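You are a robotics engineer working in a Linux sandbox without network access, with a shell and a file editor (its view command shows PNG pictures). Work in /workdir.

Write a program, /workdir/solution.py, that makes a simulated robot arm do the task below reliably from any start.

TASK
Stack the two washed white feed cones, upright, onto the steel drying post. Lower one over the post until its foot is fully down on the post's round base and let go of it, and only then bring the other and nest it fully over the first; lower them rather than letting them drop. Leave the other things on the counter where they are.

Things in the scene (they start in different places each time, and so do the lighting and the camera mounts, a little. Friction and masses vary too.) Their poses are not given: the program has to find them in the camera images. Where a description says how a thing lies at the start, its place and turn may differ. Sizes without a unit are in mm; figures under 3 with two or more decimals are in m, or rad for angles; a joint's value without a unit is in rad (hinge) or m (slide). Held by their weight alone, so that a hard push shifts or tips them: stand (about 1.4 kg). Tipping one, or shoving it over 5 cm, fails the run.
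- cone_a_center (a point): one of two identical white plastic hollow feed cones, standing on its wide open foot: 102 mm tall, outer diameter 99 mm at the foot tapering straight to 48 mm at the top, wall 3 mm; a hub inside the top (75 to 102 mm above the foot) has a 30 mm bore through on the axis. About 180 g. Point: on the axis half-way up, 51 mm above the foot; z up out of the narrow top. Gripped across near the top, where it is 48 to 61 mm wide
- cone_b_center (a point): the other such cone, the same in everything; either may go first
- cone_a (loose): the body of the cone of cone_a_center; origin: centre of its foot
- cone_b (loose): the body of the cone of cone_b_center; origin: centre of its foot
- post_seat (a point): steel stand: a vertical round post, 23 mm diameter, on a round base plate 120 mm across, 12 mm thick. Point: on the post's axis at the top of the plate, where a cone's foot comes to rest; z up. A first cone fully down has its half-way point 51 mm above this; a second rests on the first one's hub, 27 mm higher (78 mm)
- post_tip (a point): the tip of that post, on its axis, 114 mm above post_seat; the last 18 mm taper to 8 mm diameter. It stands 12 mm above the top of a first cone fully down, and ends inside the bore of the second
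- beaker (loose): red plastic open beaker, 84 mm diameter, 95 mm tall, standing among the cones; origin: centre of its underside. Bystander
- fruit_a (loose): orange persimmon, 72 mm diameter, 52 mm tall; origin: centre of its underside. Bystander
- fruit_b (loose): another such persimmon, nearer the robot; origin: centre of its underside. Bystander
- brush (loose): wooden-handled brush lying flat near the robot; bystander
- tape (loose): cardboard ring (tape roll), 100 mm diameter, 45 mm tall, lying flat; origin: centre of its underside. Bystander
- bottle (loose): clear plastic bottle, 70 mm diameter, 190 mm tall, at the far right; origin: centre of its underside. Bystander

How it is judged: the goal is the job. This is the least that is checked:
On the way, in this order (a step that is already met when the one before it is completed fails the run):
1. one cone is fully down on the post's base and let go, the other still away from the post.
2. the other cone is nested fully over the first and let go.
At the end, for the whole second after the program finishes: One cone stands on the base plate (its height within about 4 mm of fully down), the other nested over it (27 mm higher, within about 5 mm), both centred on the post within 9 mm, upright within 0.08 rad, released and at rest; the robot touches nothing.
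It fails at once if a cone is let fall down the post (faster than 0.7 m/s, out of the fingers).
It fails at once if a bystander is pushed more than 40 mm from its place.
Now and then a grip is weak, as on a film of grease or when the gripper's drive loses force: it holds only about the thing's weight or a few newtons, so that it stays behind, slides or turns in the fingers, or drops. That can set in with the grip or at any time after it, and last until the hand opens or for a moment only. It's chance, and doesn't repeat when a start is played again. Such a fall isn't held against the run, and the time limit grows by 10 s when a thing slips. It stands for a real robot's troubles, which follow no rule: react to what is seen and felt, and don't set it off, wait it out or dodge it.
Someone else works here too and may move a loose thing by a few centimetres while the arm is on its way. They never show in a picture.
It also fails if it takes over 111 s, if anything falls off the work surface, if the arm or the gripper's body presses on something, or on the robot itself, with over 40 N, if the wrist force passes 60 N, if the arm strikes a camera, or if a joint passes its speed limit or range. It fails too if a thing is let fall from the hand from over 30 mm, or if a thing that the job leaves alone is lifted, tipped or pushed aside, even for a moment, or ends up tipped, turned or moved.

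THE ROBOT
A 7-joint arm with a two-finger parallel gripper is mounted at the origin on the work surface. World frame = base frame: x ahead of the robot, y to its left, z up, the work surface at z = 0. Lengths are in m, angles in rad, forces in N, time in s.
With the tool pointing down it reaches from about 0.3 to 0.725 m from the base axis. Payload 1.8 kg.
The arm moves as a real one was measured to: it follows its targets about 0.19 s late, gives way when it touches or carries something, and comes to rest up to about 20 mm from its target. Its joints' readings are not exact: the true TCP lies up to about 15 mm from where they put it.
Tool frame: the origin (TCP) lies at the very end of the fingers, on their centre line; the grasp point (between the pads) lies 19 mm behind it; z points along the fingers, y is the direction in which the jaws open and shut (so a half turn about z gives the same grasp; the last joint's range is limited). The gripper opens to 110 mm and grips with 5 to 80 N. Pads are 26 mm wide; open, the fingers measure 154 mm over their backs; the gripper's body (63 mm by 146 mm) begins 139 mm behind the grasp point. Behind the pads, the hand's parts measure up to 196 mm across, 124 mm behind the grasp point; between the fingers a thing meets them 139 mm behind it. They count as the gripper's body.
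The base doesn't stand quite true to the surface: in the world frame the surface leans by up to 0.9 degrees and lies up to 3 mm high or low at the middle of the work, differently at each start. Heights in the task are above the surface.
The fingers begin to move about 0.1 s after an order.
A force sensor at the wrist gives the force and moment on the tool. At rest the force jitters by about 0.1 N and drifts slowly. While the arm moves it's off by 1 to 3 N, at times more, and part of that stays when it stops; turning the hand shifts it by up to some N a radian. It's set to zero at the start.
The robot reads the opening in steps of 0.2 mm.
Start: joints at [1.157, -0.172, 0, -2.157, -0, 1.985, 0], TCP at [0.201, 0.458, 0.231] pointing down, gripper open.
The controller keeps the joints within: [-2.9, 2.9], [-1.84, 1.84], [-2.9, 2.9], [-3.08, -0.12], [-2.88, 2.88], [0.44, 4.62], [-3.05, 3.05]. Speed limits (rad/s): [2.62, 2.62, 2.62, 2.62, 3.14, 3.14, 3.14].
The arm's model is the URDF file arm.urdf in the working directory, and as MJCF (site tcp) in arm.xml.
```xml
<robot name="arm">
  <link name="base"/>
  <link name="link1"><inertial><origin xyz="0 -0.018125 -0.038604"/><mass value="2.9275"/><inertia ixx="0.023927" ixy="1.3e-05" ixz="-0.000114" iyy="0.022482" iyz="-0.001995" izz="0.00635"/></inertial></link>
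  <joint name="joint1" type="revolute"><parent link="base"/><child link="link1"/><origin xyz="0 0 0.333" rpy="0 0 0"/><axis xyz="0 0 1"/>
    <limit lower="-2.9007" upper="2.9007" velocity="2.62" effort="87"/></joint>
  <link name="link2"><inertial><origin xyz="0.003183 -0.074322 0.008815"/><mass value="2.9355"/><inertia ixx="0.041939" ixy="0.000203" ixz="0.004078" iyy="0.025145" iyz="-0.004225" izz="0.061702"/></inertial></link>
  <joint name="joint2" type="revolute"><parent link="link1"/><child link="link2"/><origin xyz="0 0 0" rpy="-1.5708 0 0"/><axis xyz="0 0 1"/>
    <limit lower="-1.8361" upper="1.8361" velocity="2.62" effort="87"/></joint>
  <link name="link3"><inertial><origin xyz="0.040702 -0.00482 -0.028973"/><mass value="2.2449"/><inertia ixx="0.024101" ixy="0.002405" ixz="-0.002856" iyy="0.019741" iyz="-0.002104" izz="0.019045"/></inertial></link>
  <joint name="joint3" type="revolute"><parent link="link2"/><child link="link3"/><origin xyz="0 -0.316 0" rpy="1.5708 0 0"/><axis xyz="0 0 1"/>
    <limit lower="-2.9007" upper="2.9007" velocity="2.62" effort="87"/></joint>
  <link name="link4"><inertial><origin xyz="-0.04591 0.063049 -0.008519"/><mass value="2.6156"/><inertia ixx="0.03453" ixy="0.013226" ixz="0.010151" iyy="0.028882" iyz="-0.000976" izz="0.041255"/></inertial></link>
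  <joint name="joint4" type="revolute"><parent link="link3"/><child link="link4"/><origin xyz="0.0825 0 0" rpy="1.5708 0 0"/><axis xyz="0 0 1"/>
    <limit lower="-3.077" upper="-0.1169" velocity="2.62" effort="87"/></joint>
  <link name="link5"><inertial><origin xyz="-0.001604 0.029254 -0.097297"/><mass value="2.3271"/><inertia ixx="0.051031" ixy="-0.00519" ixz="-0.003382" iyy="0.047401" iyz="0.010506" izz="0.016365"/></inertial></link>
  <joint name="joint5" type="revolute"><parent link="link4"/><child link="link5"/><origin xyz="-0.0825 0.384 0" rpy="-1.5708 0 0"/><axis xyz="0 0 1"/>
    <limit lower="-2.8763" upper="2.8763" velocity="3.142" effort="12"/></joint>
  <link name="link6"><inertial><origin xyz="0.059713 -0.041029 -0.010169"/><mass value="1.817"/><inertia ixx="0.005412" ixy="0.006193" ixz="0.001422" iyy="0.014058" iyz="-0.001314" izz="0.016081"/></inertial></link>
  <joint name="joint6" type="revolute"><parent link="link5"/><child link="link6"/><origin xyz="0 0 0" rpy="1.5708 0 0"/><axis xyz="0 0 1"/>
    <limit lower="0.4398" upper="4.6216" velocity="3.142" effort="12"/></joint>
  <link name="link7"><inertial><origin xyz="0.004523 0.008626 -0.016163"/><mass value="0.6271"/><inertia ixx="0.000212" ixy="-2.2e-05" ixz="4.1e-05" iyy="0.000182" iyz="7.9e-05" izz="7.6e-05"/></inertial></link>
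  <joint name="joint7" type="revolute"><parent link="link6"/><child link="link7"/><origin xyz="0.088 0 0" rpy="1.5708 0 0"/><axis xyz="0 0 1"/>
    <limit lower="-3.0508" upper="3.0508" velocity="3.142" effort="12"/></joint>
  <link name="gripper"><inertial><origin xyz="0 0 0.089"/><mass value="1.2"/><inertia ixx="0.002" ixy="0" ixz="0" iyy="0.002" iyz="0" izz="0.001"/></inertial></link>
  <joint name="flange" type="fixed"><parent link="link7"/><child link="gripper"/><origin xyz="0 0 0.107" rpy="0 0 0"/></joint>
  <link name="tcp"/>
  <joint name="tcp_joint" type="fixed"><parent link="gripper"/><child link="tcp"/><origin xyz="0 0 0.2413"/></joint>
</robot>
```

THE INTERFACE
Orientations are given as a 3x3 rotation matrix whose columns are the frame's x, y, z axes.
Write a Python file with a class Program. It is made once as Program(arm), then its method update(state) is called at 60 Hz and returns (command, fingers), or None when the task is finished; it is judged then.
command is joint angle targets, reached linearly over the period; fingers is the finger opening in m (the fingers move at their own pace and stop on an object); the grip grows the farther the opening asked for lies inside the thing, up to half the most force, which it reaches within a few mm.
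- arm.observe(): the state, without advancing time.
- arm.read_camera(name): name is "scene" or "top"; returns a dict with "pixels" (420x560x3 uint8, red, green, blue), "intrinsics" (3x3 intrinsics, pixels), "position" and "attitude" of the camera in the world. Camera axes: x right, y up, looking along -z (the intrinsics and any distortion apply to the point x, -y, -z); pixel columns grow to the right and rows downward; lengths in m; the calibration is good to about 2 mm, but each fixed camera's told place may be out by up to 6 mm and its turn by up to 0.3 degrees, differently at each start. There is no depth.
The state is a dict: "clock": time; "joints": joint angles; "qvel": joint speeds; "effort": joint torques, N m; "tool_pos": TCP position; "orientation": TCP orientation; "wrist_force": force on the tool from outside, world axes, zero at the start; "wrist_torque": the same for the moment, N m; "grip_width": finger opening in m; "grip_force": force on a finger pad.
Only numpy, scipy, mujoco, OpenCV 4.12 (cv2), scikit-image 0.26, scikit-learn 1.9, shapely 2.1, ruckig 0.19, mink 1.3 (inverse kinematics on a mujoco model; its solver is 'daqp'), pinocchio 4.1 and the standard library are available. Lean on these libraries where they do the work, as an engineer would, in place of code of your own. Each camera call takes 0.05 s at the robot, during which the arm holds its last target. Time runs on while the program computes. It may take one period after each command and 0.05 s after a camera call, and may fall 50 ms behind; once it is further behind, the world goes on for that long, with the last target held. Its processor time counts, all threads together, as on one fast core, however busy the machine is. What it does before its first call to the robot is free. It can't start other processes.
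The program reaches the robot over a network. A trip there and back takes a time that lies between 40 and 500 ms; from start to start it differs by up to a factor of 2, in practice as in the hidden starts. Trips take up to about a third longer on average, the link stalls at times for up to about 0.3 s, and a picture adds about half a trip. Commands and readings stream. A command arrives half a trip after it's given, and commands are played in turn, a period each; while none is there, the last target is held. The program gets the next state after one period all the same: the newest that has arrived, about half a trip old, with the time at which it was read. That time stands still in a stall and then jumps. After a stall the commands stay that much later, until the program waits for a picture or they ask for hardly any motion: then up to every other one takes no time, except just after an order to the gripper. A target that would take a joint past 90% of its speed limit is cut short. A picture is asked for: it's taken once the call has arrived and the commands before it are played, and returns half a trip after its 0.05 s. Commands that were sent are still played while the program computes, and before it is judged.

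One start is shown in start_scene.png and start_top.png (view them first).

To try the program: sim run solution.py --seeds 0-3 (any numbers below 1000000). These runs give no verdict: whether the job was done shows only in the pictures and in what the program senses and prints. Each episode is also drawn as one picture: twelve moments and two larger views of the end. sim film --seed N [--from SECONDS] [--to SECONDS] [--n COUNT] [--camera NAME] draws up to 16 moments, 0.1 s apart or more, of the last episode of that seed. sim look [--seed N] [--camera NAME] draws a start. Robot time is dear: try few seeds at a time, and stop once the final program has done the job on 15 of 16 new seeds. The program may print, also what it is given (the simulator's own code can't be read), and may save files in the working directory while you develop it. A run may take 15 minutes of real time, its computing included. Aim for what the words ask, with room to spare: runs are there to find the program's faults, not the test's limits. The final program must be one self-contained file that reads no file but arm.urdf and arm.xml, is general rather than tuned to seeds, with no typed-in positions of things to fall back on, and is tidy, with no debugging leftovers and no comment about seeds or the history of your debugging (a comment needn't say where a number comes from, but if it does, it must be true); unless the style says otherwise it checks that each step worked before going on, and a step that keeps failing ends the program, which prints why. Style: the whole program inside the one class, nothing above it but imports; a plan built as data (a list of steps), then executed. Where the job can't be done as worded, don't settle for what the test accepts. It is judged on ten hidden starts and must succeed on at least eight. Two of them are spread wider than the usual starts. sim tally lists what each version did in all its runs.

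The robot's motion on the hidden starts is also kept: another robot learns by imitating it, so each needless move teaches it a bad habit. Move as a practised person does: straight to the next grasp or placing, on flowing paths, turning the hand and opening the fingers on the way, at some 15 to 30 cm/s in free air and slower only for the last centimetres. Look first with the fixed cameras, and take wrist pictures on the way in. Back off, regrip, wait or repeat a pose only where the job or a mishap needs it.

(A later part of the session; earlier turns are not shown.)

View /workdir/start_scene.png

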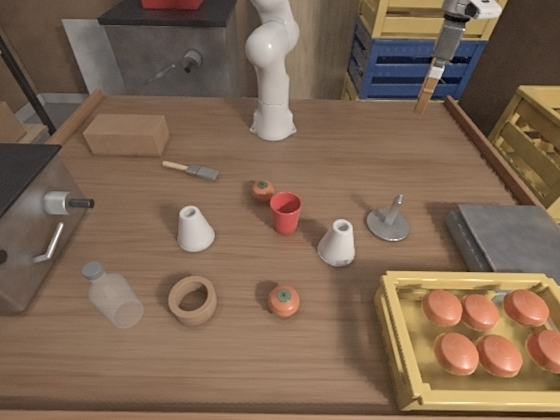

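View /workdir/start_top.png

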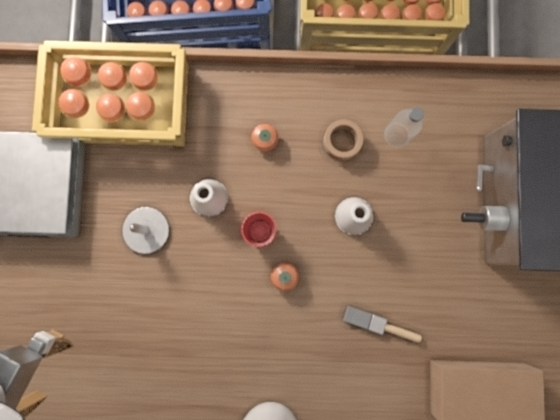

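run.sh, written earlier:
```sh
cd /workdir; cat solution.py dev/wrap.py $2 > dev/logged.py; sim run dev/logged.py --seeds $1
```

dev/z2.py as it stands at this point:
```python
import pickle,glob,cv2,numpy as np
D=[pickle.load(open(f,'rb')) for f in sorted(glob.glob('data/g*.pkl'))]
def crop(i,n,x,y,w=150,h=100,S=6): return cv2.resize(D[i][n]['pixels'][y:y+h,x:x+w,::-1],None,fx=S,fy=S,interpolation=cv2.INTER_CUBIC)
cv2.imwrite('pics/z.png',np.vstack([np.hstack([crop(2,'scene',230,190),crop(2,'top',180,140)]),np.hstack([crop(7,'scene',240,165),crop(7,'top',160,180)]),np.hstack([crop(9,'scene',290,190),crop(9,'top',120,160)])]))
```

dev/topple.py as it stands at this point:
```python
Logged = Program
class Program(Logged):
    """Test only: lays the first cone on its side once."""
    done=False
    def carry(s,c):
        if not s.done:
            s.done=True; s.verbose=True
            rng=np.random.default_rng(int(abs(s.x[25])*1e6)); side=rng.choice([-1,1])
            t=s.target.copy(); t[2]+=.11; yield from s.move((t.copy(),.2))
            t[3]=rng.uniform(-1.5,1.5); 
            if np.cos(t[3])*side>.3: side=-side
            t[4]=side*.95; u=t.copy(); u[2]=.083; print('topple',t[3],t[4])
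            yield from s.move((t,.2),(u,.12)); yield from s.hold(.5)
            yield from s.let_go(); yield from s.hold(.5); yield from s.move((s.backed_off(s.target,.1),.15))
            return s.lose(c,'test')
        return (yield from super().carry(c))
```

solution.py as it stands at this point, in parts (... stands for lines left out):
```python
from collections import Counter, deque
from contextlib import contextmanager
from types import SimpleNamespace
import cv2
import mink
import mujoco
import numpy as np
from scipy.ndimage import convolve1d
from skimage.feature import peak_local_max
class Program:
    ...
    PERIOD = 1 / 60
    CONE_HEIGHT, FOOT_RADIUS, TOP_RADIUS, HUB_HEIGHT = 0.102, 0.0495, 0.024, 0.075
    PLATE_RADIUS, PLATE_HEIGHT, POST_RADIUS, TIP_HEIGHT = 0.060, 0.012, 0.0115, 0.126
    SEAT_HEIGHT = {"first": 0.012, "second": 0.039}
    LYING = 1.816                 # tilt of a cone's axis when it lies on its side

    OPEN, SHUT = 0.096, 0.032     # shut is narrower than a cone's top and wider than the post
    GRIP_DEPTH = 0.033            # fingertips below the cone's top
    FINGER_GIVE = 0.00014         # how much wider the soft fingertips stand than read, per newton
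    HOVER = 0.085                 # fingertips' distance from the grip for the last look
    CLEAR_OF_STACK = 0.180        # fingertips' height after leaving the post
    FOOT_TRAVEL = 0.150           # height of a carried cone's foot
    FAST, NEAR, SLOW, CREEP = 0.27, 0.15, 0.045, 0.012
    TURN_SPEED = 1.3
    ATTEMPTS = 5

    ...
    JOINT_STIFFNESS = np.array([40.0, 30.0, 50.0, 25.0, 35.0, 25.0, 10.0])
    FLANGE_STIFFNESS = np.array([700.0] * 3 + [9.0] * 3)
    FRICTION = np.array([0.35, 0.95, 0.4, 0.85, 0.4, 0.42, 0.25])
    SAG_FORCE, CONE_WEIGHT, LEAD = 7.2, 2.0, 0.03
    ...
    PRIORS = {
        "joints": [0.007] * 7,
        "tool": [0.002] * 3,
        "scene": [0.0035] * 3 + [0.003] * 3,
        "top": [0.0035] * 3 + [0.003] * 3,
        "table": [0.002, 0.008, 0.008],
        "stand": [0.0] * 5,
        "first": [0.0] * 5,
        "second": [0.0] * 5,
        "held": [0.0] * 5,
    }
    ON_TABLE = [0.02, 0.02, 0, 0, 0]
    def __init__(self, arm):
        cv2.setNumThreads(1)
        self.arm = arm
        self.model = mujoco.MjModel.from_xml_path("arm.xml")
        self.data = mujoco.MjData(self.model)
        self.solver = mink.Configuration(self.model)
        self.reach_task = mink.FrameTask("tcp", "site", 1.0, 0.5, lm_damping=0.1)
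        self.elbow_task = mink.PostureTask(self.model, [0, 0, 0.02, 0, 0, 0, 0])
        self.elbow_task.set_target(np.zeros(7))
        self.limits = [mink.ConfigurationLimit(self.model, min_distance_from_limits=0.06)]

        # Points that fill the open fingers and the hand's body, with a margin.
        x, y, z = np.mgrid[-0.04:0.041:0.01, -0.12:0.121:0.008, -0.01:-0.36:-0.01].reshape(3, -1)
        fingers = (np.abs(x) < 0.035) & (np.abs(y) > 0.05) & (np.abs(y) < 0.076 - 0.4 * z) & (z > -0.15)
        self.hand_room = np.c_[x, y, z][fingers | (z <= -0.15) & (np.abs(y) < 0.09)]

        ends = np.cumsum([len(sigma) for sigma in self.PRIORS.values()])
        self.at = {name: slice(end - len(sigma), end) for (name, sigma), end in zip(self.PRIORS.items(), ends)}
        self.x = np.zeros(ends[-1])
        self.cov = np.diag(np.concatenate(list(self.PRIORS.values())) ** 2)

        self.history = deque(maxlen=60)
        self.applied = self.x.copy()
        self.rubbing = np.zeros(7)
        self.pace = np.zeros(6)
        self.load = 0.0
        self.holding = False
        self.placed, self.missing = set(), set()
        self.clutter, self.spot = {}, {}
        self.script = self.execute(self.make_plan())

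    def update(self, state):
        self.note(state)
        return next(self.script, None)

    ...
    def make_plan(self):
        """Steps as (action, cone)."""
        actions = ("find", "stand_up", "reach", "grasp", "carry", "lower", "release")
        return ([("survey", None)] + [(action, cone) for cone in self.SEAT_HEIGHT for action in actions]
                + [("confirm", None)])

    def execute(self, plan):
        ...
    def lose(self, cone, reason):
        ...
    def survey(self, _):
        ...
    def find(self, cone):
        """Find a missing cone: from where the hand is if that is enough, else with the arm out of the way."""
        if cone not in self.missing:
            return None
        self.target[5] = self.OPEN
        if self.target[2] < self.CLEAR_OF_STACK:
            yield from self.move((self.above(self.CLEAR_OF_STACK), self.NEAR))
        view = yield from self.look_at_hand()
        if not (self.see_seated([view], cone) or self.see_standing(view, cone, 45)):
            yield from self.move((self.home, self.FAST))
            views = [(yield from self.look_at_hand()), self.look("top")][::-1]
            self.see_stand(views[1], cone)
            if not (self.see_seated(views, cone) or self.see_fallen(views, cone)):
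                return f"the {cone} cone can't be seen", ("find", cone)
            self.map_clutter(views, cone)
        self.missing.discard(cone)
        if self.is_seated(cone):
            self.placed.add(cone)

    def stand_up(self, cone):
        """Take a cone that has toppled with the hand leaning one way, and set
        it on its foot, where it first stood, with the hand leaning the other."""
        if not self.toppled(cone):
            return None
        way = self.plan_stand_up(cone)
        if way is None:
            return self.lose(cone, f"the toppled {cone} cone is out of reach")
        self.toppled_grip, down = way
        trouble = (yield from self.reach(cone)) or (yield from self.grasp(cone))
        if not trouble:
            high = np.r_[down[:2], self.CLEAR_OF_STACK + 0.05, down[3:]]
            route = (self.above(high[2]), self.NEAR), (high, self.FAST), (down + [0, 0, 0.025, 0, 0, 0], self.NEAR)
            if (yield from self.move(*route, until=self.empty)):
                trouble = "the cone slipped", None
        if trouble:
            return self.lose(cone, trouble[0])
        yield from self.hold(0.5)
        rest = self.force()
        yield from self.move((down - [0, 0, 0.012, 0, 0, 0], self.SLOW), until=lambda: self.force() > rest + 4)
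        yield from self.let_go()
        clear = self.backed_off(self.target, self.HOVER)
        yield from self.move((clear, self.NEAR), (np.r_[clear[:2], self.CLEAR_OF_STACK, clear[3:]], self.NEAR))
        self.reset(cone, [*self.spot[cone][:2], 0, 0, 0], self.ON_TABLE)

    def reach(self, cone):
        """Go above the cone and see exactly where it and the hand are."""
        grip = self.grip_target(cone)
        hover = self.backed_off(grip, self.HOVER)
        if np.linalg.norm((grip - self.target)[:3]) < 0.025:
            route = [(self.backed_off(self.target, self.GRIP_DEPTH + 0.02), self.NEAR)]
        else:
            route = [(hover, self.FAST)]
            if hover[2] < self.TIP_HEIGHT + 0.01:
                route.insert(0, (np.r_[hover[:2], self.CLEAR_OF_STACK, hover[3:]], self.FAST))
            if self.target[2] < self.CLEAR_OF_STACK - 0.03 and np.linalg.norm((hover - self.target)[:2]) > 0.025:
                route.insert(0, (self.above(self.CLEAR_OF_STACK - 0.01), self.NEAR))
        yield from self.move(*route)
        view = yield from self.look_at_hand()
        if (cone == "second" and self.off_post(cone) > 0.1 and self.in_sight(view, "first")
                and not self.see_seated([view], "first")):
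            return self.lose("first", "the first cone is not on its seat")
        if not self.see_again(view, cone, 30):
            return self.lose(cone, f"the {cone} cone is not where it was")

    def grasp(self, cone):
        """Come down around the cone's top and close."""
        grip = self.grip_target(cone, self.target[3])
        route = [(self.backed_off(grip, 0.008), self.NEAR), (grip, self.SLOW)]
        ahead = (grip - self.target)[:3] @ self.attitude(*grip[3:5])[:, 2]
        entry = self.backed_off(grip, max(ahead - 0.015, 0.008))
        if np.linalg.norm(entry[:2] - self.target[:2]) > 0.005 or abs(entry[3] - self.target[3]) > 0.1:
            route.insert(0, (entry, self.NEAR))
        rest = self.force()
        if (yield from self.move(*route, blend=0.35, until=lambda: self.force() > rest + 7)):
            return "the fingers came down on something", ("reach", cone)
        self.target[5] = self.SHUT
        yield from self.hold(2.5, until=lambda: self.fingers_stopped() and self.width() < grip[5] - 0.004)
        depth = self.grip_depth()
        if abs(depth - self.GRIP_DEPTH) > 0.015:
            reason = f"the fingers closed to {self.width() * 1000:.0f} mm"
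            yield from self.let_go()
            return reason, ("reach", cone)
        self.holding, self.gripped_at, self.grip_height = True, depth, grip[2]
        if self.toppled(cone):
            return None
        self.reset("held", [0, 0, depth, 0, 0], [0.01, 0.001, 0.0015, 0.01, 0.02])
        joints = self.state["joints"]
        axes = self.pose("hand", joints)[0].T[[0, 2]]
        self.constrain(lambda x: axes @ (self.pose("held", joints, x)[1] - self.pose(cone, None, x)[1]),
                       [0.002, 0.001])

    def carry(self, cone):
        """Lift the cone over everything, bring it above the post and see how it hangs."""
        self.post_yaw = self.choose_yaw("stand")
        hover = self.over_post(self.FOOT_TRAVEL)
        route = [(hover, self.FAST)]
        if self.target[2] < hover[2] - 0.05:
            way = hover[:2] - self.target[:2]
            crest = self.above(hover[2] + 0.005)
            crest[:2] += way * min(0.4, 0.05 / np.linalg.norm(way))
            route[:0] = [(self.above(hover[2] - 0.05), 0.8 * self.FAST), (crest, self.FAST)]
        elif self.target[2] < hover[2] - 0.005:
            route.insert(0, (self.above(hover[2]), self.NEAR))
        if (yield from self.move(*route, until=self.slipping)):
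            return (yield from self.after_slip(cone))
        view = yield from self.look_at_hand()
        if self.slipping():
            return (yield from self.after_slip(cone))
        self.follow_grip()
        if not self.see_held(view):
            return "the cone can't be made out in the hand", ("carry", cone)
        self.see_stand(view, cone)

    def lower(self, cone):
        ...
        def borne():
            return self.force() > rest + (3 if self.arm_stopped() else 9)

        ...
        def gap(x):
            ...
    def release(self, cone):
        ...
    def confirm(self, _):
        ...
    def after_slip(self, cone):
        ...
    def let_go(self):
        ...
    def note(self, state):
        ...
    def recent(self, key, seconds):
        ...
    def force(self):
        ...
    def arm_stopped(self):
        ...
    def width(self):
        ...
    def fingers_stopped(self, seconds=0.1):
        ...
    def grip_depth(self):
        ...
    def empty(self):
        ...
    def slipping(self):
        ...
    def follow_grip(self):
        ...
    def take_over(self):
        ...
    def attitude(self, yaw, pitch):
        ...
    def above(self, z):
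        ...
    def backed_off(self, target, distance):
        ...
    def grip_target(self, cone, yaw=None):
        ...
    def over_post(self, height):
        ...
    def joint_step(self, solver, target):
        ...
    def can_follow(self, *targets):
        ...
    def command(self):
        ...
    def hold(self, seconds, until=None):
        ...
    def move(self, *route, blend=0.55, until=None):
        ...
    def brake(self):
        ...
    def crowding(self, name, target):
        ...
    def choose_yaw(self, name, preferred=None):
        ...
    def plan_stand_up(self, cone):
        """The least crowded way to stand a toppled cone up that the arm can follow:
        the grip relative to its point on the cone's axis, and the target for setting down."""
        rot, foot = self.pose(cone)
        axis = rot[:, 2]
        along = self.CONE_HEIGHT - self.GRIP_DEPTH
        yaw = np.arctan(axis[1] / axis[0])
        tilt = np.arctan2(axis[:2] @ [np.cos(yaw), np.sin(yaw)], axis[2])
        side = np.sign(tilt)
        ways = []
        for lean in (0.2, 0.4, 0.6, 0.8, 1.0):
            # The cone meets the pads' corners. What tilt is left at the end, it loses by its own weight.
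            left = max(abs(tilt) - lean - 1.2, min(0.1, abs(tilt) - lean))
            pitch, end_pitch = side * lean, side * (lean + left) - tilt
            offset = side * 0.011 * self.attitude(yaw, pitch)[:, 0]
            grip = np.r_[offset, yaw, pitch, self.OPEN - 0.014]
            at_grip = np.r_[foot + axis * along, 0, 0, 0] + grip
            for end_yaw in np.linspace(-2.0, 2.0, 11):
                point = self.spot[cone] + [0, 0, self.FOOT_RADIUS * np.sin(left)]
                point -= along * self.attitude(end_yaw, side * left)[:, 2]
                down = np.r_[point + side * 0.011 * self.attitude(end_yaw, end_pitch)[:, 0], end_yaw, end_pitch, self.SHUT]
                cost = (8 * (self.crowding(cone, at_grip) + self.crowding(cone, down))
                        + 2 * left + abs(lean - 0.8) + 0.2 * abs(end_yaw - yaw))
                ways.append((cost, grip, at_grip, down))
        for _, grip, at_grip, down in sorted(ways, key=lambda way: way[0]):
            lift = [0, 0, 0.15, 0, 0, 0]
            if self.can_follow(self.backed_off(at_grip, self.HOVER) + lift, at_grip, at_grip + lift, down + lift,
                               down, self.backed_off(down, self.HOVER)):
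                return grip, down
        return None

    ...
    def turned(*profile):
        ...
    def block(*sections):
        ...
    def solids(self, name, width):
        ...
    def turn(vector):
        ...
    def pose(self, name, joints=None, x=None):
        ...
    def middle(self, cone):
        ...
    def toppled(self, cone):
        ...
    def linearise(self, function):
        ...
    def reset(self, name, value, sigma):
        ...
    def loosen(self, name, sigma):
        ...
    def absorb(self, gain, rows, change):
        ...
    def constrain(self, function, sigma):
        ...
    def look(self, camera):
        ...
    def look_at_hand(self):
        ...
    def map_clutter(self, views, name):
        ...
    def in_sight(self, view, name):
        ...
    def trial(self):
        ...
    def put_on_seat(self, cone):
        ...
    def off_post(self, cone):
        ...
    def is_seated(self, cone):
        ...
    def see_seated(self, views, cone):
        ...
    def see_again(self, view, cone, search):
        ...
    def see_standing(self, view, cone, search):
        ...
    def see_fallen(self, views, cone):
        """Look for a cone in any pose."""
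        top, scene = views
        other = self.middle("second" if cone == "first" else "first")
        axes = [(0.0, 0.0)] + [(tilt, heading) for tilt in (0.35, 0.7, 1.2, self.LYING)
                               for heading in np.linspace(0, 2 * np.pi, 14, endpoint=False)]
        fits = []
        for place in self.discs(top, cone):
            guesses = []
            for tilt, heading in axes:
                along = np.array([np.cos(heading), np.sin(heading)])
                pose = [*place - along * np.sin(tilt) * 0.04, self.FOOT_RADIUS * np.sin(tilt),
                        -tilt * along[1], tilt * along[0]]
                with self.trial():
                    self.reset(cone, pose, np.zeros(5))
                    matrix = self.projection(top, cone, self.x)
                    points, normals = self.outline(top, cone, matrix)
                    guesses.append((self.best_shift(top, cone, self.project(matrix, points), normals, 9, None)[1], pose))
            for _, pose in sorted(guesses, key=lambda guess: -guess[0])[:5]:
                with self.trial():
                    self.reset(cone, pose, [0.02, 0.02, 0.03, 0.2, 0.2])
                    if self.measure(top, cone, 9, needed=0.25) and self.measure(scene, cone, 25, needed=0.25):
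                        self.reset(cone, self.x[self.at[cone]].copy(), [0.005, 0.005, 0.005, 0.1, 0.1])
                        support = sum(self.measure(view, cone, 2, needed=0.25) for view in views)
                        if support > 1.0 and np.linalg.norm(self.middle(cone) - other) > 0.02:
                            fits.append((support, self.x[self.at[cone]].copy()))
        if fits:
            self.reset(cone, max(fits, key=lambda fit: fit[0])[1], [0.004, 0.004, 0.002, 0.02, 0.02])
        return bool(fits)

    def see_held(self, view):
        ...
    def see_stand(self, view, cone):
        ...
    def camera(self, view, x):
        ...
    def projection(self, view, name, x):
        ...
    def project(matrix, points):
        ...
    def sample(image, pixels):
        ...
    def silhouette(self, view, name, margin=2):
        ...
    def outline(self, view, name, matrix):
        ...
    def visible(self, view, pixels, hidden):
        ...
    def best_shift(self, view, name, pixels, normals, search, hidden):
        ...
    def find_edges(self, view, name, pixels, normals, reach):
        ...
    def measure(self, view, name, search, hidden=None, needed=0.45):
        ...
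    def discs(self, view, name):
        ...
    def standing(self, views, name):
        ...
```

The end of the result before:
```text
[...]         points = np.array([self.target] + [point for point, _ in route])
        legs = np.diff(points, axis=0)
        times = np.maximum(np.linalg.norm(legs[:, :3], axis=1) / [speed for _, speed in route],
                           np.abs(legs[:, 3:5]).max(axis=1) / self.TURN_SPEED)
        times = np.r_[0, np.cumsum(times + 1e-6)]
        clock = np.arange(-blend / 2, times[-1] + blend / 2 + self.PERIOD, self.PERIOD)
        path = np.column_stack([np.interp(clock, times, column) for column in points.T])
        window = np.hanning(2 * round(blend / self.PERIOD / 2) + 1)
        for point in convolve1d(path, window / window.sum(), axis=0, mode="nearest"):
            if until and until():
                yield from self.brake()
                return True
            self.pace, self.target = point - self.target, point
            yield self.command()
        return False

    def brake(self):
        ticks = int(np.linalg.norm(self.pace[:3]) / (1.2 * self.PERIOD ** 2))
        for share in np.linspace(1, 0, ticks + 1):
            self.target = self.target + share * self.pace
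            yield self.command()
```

```bash
cd /workdir; python - <<'E'
s=open('solution.py').read()
def rep(a,b):
    global s
    assert s.count(a)==1,a
    s=s.replace(a,b)
rep('''        rest = self.force()
        route = [(self.over_post(height)''','''        rest, top = self.force(), self.state["tool_pos"][2]
        route = [(self.over_post(height)''')
rep('''            return self.force() > rest + (3 if self.arm_stopped() else 9)
''','''            stalled = self.arm_stopped() and self.state["tool_pos"][2] < top - 0.01
            return self.force() > rest + (3 if stalled else 9)
''')
rep("[(self.above(hover[2] - 0.05), 0.8","[(self.above(hover[2] - 0.038), 0.8")
rep('''                down = np.r_[point + side * 0.011 * self.attitude(end_yaw, end_pitch)[:, 0], end_yaw, end_pitch, self.SHUT]
''','''                point += side * self.PAD_CORNER * self.attitude(end_yaw, end_pitch)[:, 0]
                down = np.r_[point, end_yaw, end_pitch, self.SHUT]
''')
rep("offset = side * 0.011 *","offset = side * self.PAD_CORNER *")
rep("    HOVER = 0.085 ","    PAD_CORNER = 0.011            # from a fingertip's middle to where its corner bears\n    HOVER = 0.085 ")
rep('''                    guesses.append((self.best_shift(top, cone, self.project(matrix, points), normals, 9, None)[1], pose))
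''','''                    _, score = self.best_shift(top, cone, self.project(matrix, points), normals, 9, None)
                    guesses.append((score, pose))
''')
rep('''        self.history = deque(maxlen=60)
        self.applied = self.x.copy()
        self.rubbing = np.zeros(7)
        self.pace = np.zeros(6)
        self.load = 0.0
        self.holding = False
        self.placed, self.missing = set(), set()
        self.clutter, self.spot = {}, {}
''','''        self.state, self.history = None, deque(maxlen=60)
        self.target = self.home = None
        self.pace = np.zeros(6)           # the target's last change
        self.applied = self.x.copy()      # the estimate, eased into the commands
        self.rubbing = np.zeros(7)        # which way each joint last moved, -1 to 1
        self.load = 0.0
        self.holding = False
        self.gripped_at = self.grip_height = self.toppled_grip = self.post_yaw = None
        self.placed, self.missing = set(), set()
        self.clutter, self.spot = {}, {}  # per thing: what is around it, and where it first stood
''')
rep('''            views = [(yield from self.look_at_hand()), self.look("top")][::-1]
            self.see_stand(views[1], cone)
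''','''            view = yield from self.look_at_hand()
            self.see_stand(view, cone)
            views = [self.look("top"), view]
''')
rep('''        """Steps as (action, cone)."""''','''        """Steps as (action, cone). 'find' and 'stand_up' do nothing unless there was a mishap."""''')
open('solution.py','w').write(s)
E
awk 'length>120{print FILENAME": "FNR}' solution.py; sim run solution.py --seeds 200-207
```

```text
seed 200: ran (24.23 s, 0.12 s of it while the program computed)
  peaks (forces smoothed over 0.04 s; joint_speed as a share of its limit): {'wrist_N': 5.09, 'joint_speed': 0.31}
  printed:
    Both cones are on the post.
seed 201: ran (22.32 s, 0.14 s of it while the program computed)
  peaks (forces smoothed over 0.04 s; joint_speed as a share of its limit): {'wrist_N': 4.6, 'joint_speed': 0.33}
  printed:
    Both cones are on the post.
seed 202: ran (25.53 s, 0.13 s of it while the program computed)
  peaks (forces smoothed over 0.04 s; joint_speed as a share of its limit): {'wrist_N': 4.07, 'joint_speed': 0.36}
  printed:
    Both cones are on the post.
seed 203: ran (25.48 s, 0.12 s of it while the program computed)
  peaks (forces smoothed over 0.04 s; joint_speed as a share of its limit): {'wrist_N': 4.37, 'joint_speed': 0.37}; upsets: ['cone_a was moved 23 mm at 14.2 s']
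  printed:
    Both cones are on the post.
seed 204: ran (22.91 s, 0.13 s of it while the program computed)
  peaks (forces smoothed over 0.04 s; joint_speed as a share of its limit): {'wrist_N': 5.47, 'joint_speed': 0.32}
  printed:
    Both cones are on the post.
seed 205: ran (23.97 s, 0.14 s of it while the program computed)
  peaks (forces smoothed over 0.04 s; joint_speed as a share of its limit): {'wrist_N': 4.27, 'joint_speed': 0.49}; upsets: ['cone_a was moved 21 mm at 4.8 s']
  printed:
    Both cones are on the post.
seed 206: ran (26.56 s, 0.13 s of it while the program computed)
  peaks (forces smoothed over 0.04 s; joint_speed as a share of its limit): {'wrist_N': 4.83, 'joint_speed': 0.33}; upsets: ['cone_a was moved 22 mm at 3.2 s']
  printed:
    Both cones are on the post.
seed 207: ran (29.44 s, 0.13 s of it while the program computed)
  peaks (forces smoothed over 0.04 s; joint_speed as a share of its limit): {'wrist_N': 4.54, 'joint_speed': 0.33}; upsets: ['cone_a was moved 16 mm at 2.1 s']
  printed:
    Both cones are on the post.
seed 200 drawn, picture: /workdir/pics/film_53_200.png
seed 201 drawn, picture: /workdir/pics/film_53_201.png
seed 202 drawn, picture: /workdir/pics/film_53_202.png
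seed 203 drawn, picture: /workdir/pics/film_53_203.png
seed 204 drawn, picture: /workdir/pics/film_53_204.png
seed 205 drawn, picture: /workdir/pics/film_53_205.png
seed 206 drawn, picture: /workdir/pics/film_53_206.png
seed 207 drawn, picture: /workdir/pics/film_53_207.png
8 run
```

```bash
cd /workdir; sim run solution.py --seeds 208-215 | grep -v drawn; python - <<'E'
import cv2,glob,numpy as np
T=[]
for s in range(200,216):
    f=sorted(glob.glob(f'pics/film_*_{s}.png'))[-1];im=cv2.imread(f);a=cv2.resize(im[:225,:300],(600,450));b=im[675:,600:].copy()
    cv2.putText(b,str(s),(5,440),0,1,(0,255,255),2);T.append(cv2.resize(b,(540,405)))
cv2.imwrite('pics/z.png',np.vstack([np.hstack(T[i:i+4]) for i in range(0,16,4)]))
E
```

View /workdir/pics/z.png

```text
seed 208: ran (23.99 s, 0.12 s of it while the program computed)
  peaks (forces smoothed over 0.04 s; joint_speed as a share of its limit): {'wrist_N': 6.17, 'joint_speed': 0.35}
  printed:
    Both cones are on the post.
seed 209: ran (25.24 s, 0.14 s of it while the program computed)
  peaks (forces smoothed over 0.04 s; joint_speed as a share of its limit): {'wrist_N': 6.08, 'joint_speed': 0.35}
  printed:
    Both cones are on the post.
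seed 210: ran (36.53 s, 0.17 s of it while the program computed)
  peaks (forces smoothed over 0.04 s; joint_speed as a share of its limit): {'wrist_N': 13.95, 'joint_speed': 0.34}; upsets: ['cone_a was moved 23 mm at 3.8 s']
  printed:
    'carry' failed: the first cone stayed behind.
    'carry' failed: the second cone stayed behind.
    Both cones are on the post.
seed 211: ran (28.04 s, 0.12 s of it while the program computed)
  peaks (forces smoothed over 0.04 s; joint_speed as a share of its limit): {'wrist_N': 6.05, 'joint_speed': 0.33}; upsets: ['cone_a was moved 22 mm at 3.1 s']
  printed:
    Both cones are on the post.
seed 212: ran (27.84 s, 0.12 s of it while the program computed)
  peaks (forces smoothed over 0.04 s; joint_speed as a share of its limit): {'wrist_N': 11.04, 'joint_speed': 0.46}
  printed:
    'carry' failed: the second cone stayed behind.
    Both cones are on the post.
seed 213: ran (25.94 s, 0.12 s of it while the program computed)
  peaks (forces smoothed over 0.04 s; joint_speed as a share of its limit): {'wrist_N': 5.91, 'joint_speed': 0.31}
  printed:
    Both cones are on the post.
seed 214: ran (24.53 s, 0.14 s of it while the program computed)
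  peaks (forces smoothed over 0.04 s; joint_speed as a share of its limit): {'wrist_N': 5.27, 'joint_speed': 0.43}; upsets: ['cone_a was moved 24 mm at 4.7 s']
  printed:
    Both cones are on the post.
seed 215: ran (28.87 s, 0.12 s of it while the program computed)
  peaks (forces smoothed over 0.04 s; joint_speed as a share of its limit): {'wrist_N': 5.03, 'joint_speed': 0.29}; upsets: ['cone_a was moved 25 mm at 15.5 s']
  printed:
    Both cones are on the post.
8 run
```

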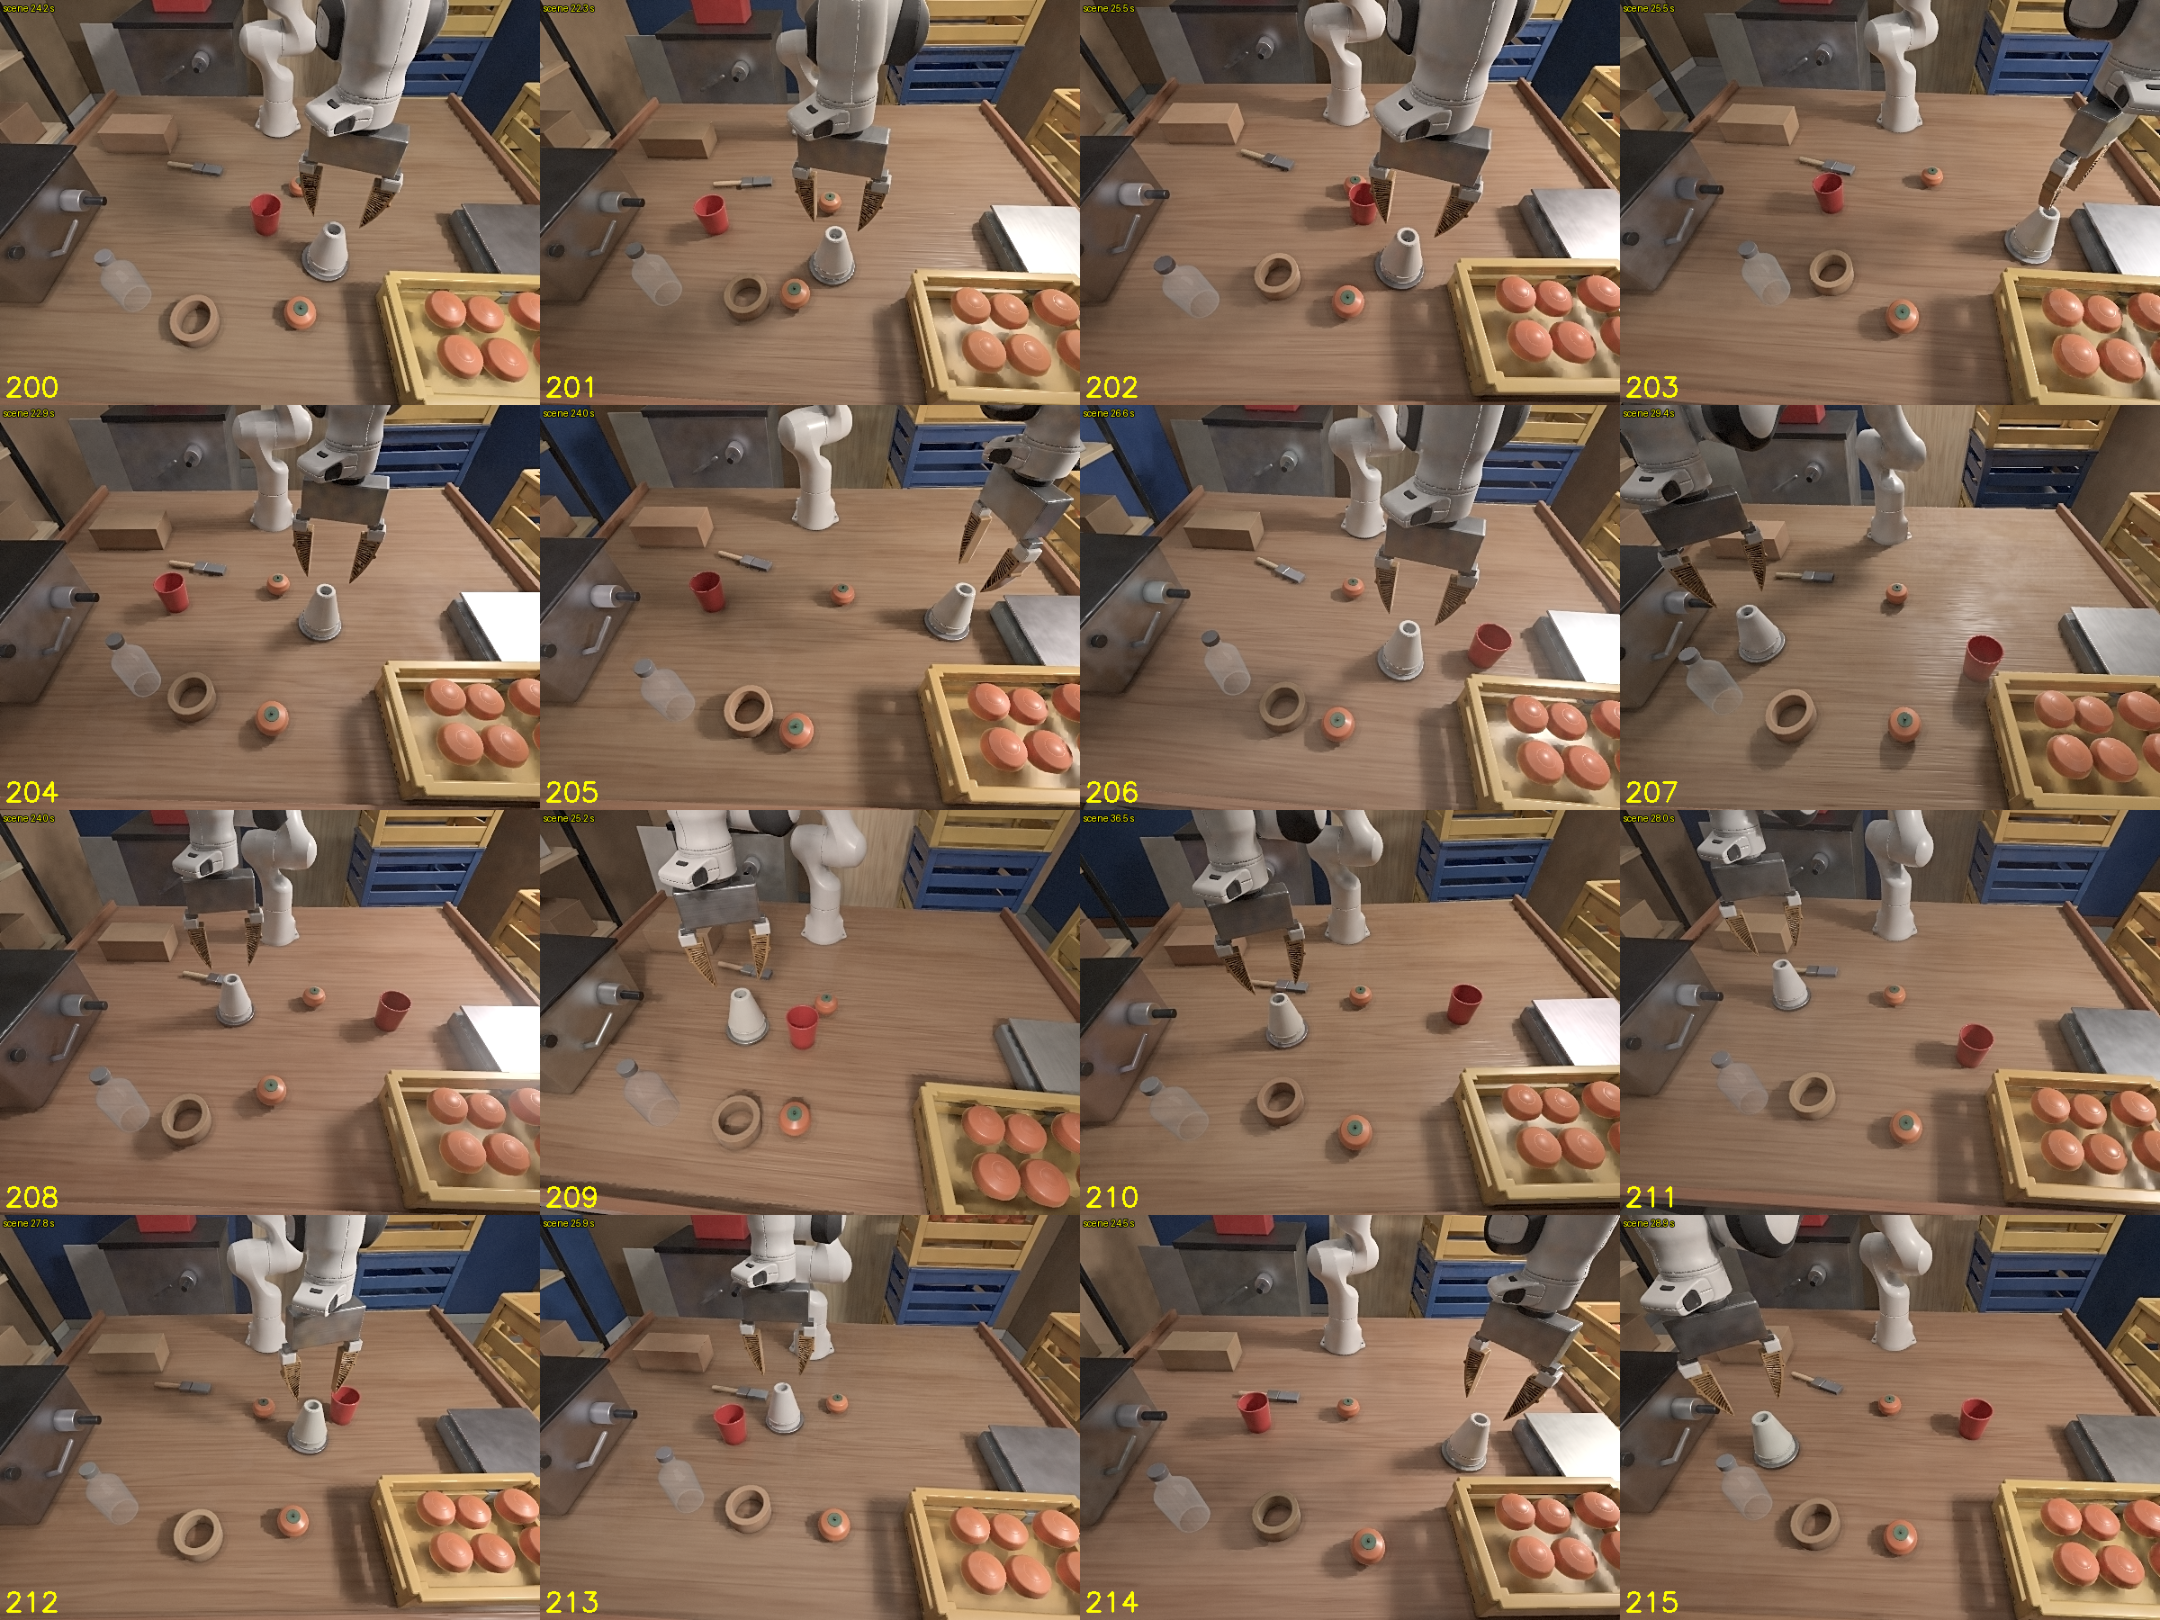

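```bash
cd /workdir; python - <<'E'
import cv2,glob,numpy as np
T=[]
for s in range(200,216):
    im=cv2.imread(sorted(glob.glob(f'pics/film_*_{s}.png'))[-1]);a=im[:225,:300];b=im[450:675,900:1200]
    d=np.clip(cv2.absdiff(a,b).astype(int)*3+a//5,0,255).astype('u1');T.append(cv2.resize(d,(480,360)))
cv2.imwrite('pics/z.png',np.vstack([np.hstack(T[i:i+4]) for i in range(0,16,4)]))
E
sed -i 's/; s.verbose=True//' dev/topple.py; bash dev/run.sh 101 dev/topple.py | cut -c1-170; sim tally solution.py | tail -25
```

View /workdir/pics/z.png

```text
seed 101: stopped at 19.28 s: the program stopped with an error, or used up its computing time (19.28 s, 0.13 s of it while the program computed)
  peaks (forces smoothed over 0.04 s; joint_speed as a share of its limit): {'wrist_N': 12.45, 'joint_speed': 0.58}
  printed:
    Traceback (most recent call last):
      File "/workdir/dev/logged.py", line 945, in update
        r=super().update(st)
      File "/workdir/dev/logged.py", line 97, in update
        return next(self.script, None)
      File "/workdir/dev/logged.py", line 118, in execute
        trouble = yield from getattr(self, action)(cone)
                  ^^^^^^^^^^^^^^^^^^^^^^^^^^^^^^^^^^^^^^
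      File "/workdir/dev/logged.py", line 926, in g
        s.step=(n,c); s.t0=s.state['clock']; r=yield from f(c,*a); st=s.state
                                               ^^^^^^^^^^^^^^^^^^
      File "/workdir/dev/logged.py", line 167, in find
        if not (self.see_seated(views, cone) or self.see_fallen(views, cone)):
                                                ~~~~~~~~~~~~~~~^^^^^^^^^^^^^
      File "/workdir/dev/logged.py", line 726, in see_fallen
        _, score = self.best_shift(top, cone, self.project(matrix, points), normals, 9, None)
                   ~~~~~~~~~~~~~~~^^^^^^^^^^^^^^^^^^^^^^^^^^^^^^^^^^^^^^^^^^^^^^^^^^^^^^^^^^^
      File "/workdir/dev/logged.py", line 828, in best_shift
        xx, xy, yy = (self.sample(image, at) for image in view.edges)
        ^^^^^^^^^^
      File "/workdir/dev/logged.py", line 828, in <genexpr>
        xx, xy, yy = (self.sample(image, at) for image in view.edges)
                      ~~~~~~~~~~~^^^^^^^^^^^
      File "/workdir/dev/logged.py", line 781, in sample
        pixels = np.float32(pixels).reshape(len(pixels), -1, 2)
    ValueError: cannot reshape array of size 0 into shape (0,newaxis,2)
    stand [ 361.  -306.1] cones [ 628.6 -108.6] [548.9 190.7]
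    [0.9] survey None err [-3.3 -4.8 -4.6] off [-3.3 -4.8 -4.6] yaw 1.16 w 110.4 gf 0 Fz 0.1
    [6.9] grasp first err [0.5 1.9 0.2] off [-6.1  8.8 -7.3] yaw 0.37 w 57.8 gf 39 Fz -1.5 held [-1.5 -0.  31.5  0.  -0.4]
    topple -1.1855806789119274 -0.95
    [13.3] carry first err [ 16.3 -22.9 -23.1] off [-5.3  1.6 -5.2] yaw -1.19 w 95.9 gf 0 Fz 1.3 held [-1.5 -0.  31.5  0.  -0.4]
    'carry' failed: test.
seed 101 drawn, picture: /workdir/pics/film_62_101.png
1 run
version 1, dev/grab.py: 2 runs, on seeds 0-1; peak wrist force 0 N, highest fall 0 mm, largest shift of a thing to be left alone 0 mm
version 2, dev/grab.py: 14 runs, on seeds 2-15; peak wrist force 0 N, highest fall 0 mm, largest shift of a thing to be left alone 0 mm
version 3, dev/probe.py: 1 runs, on seeds 0; peak wrist force 2 N, highest fall 0 mm, largest shift of a thing to be left alone 0 mm
version 4, dev/logged.py: 2 runs, on seeds 0-1; peak wrist force 5 N, highest fall 0 mm, largest shift of a thing to be left alone 0 mm
version 5, dev/logged.py: 6 runs, on seeds 2-7; peak wrist force 14 N, highest fall 0 mm, largest shift of a thing to be left alone 0 mm
version 6, dev/logged.py: 6 runs, on seeds 3,8-12; peak wrist force 18 N, highest fall 0 mm, largest shift of a thing to be left alone 0 mm
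version 7, dev/logged.py: 2 runs, on seeds 10-11; peak wrist force 7 N, highest fall 6 mm, largest shift of a thing to be left alone 11 mm
version 8, dev/logged.py: 6 runs, on seeds 2,4-8; peak wrist force 23 N, highest fall 123 mm, largest shift of a thing to be left alone 0 mm
version 9, dev/logged.py: 2 runs, on seeds 2,8; peak wrist force 21 N, highest fall 77 mm, largest shift of a thing to be left alone 0 mm
version 10, dev/logged.py: 4 runs, on seeds 100-103; peak wrist force 9 N, highest fall 0 mm, largest shift of a thing to be left alone 0 mm
version 11, solution.py as it stands: 16 runs, on seeds 200-215; peak wrist force 14 N, highest fall 0 mm, largest shift of a thing to be left alone 0 mm
version 12, dev/logged.py: 1 runs, on seeds 101; peak wrist force 12 N, highest fall 2 mm, largest shift of a thing to be left alone 0 mm
```

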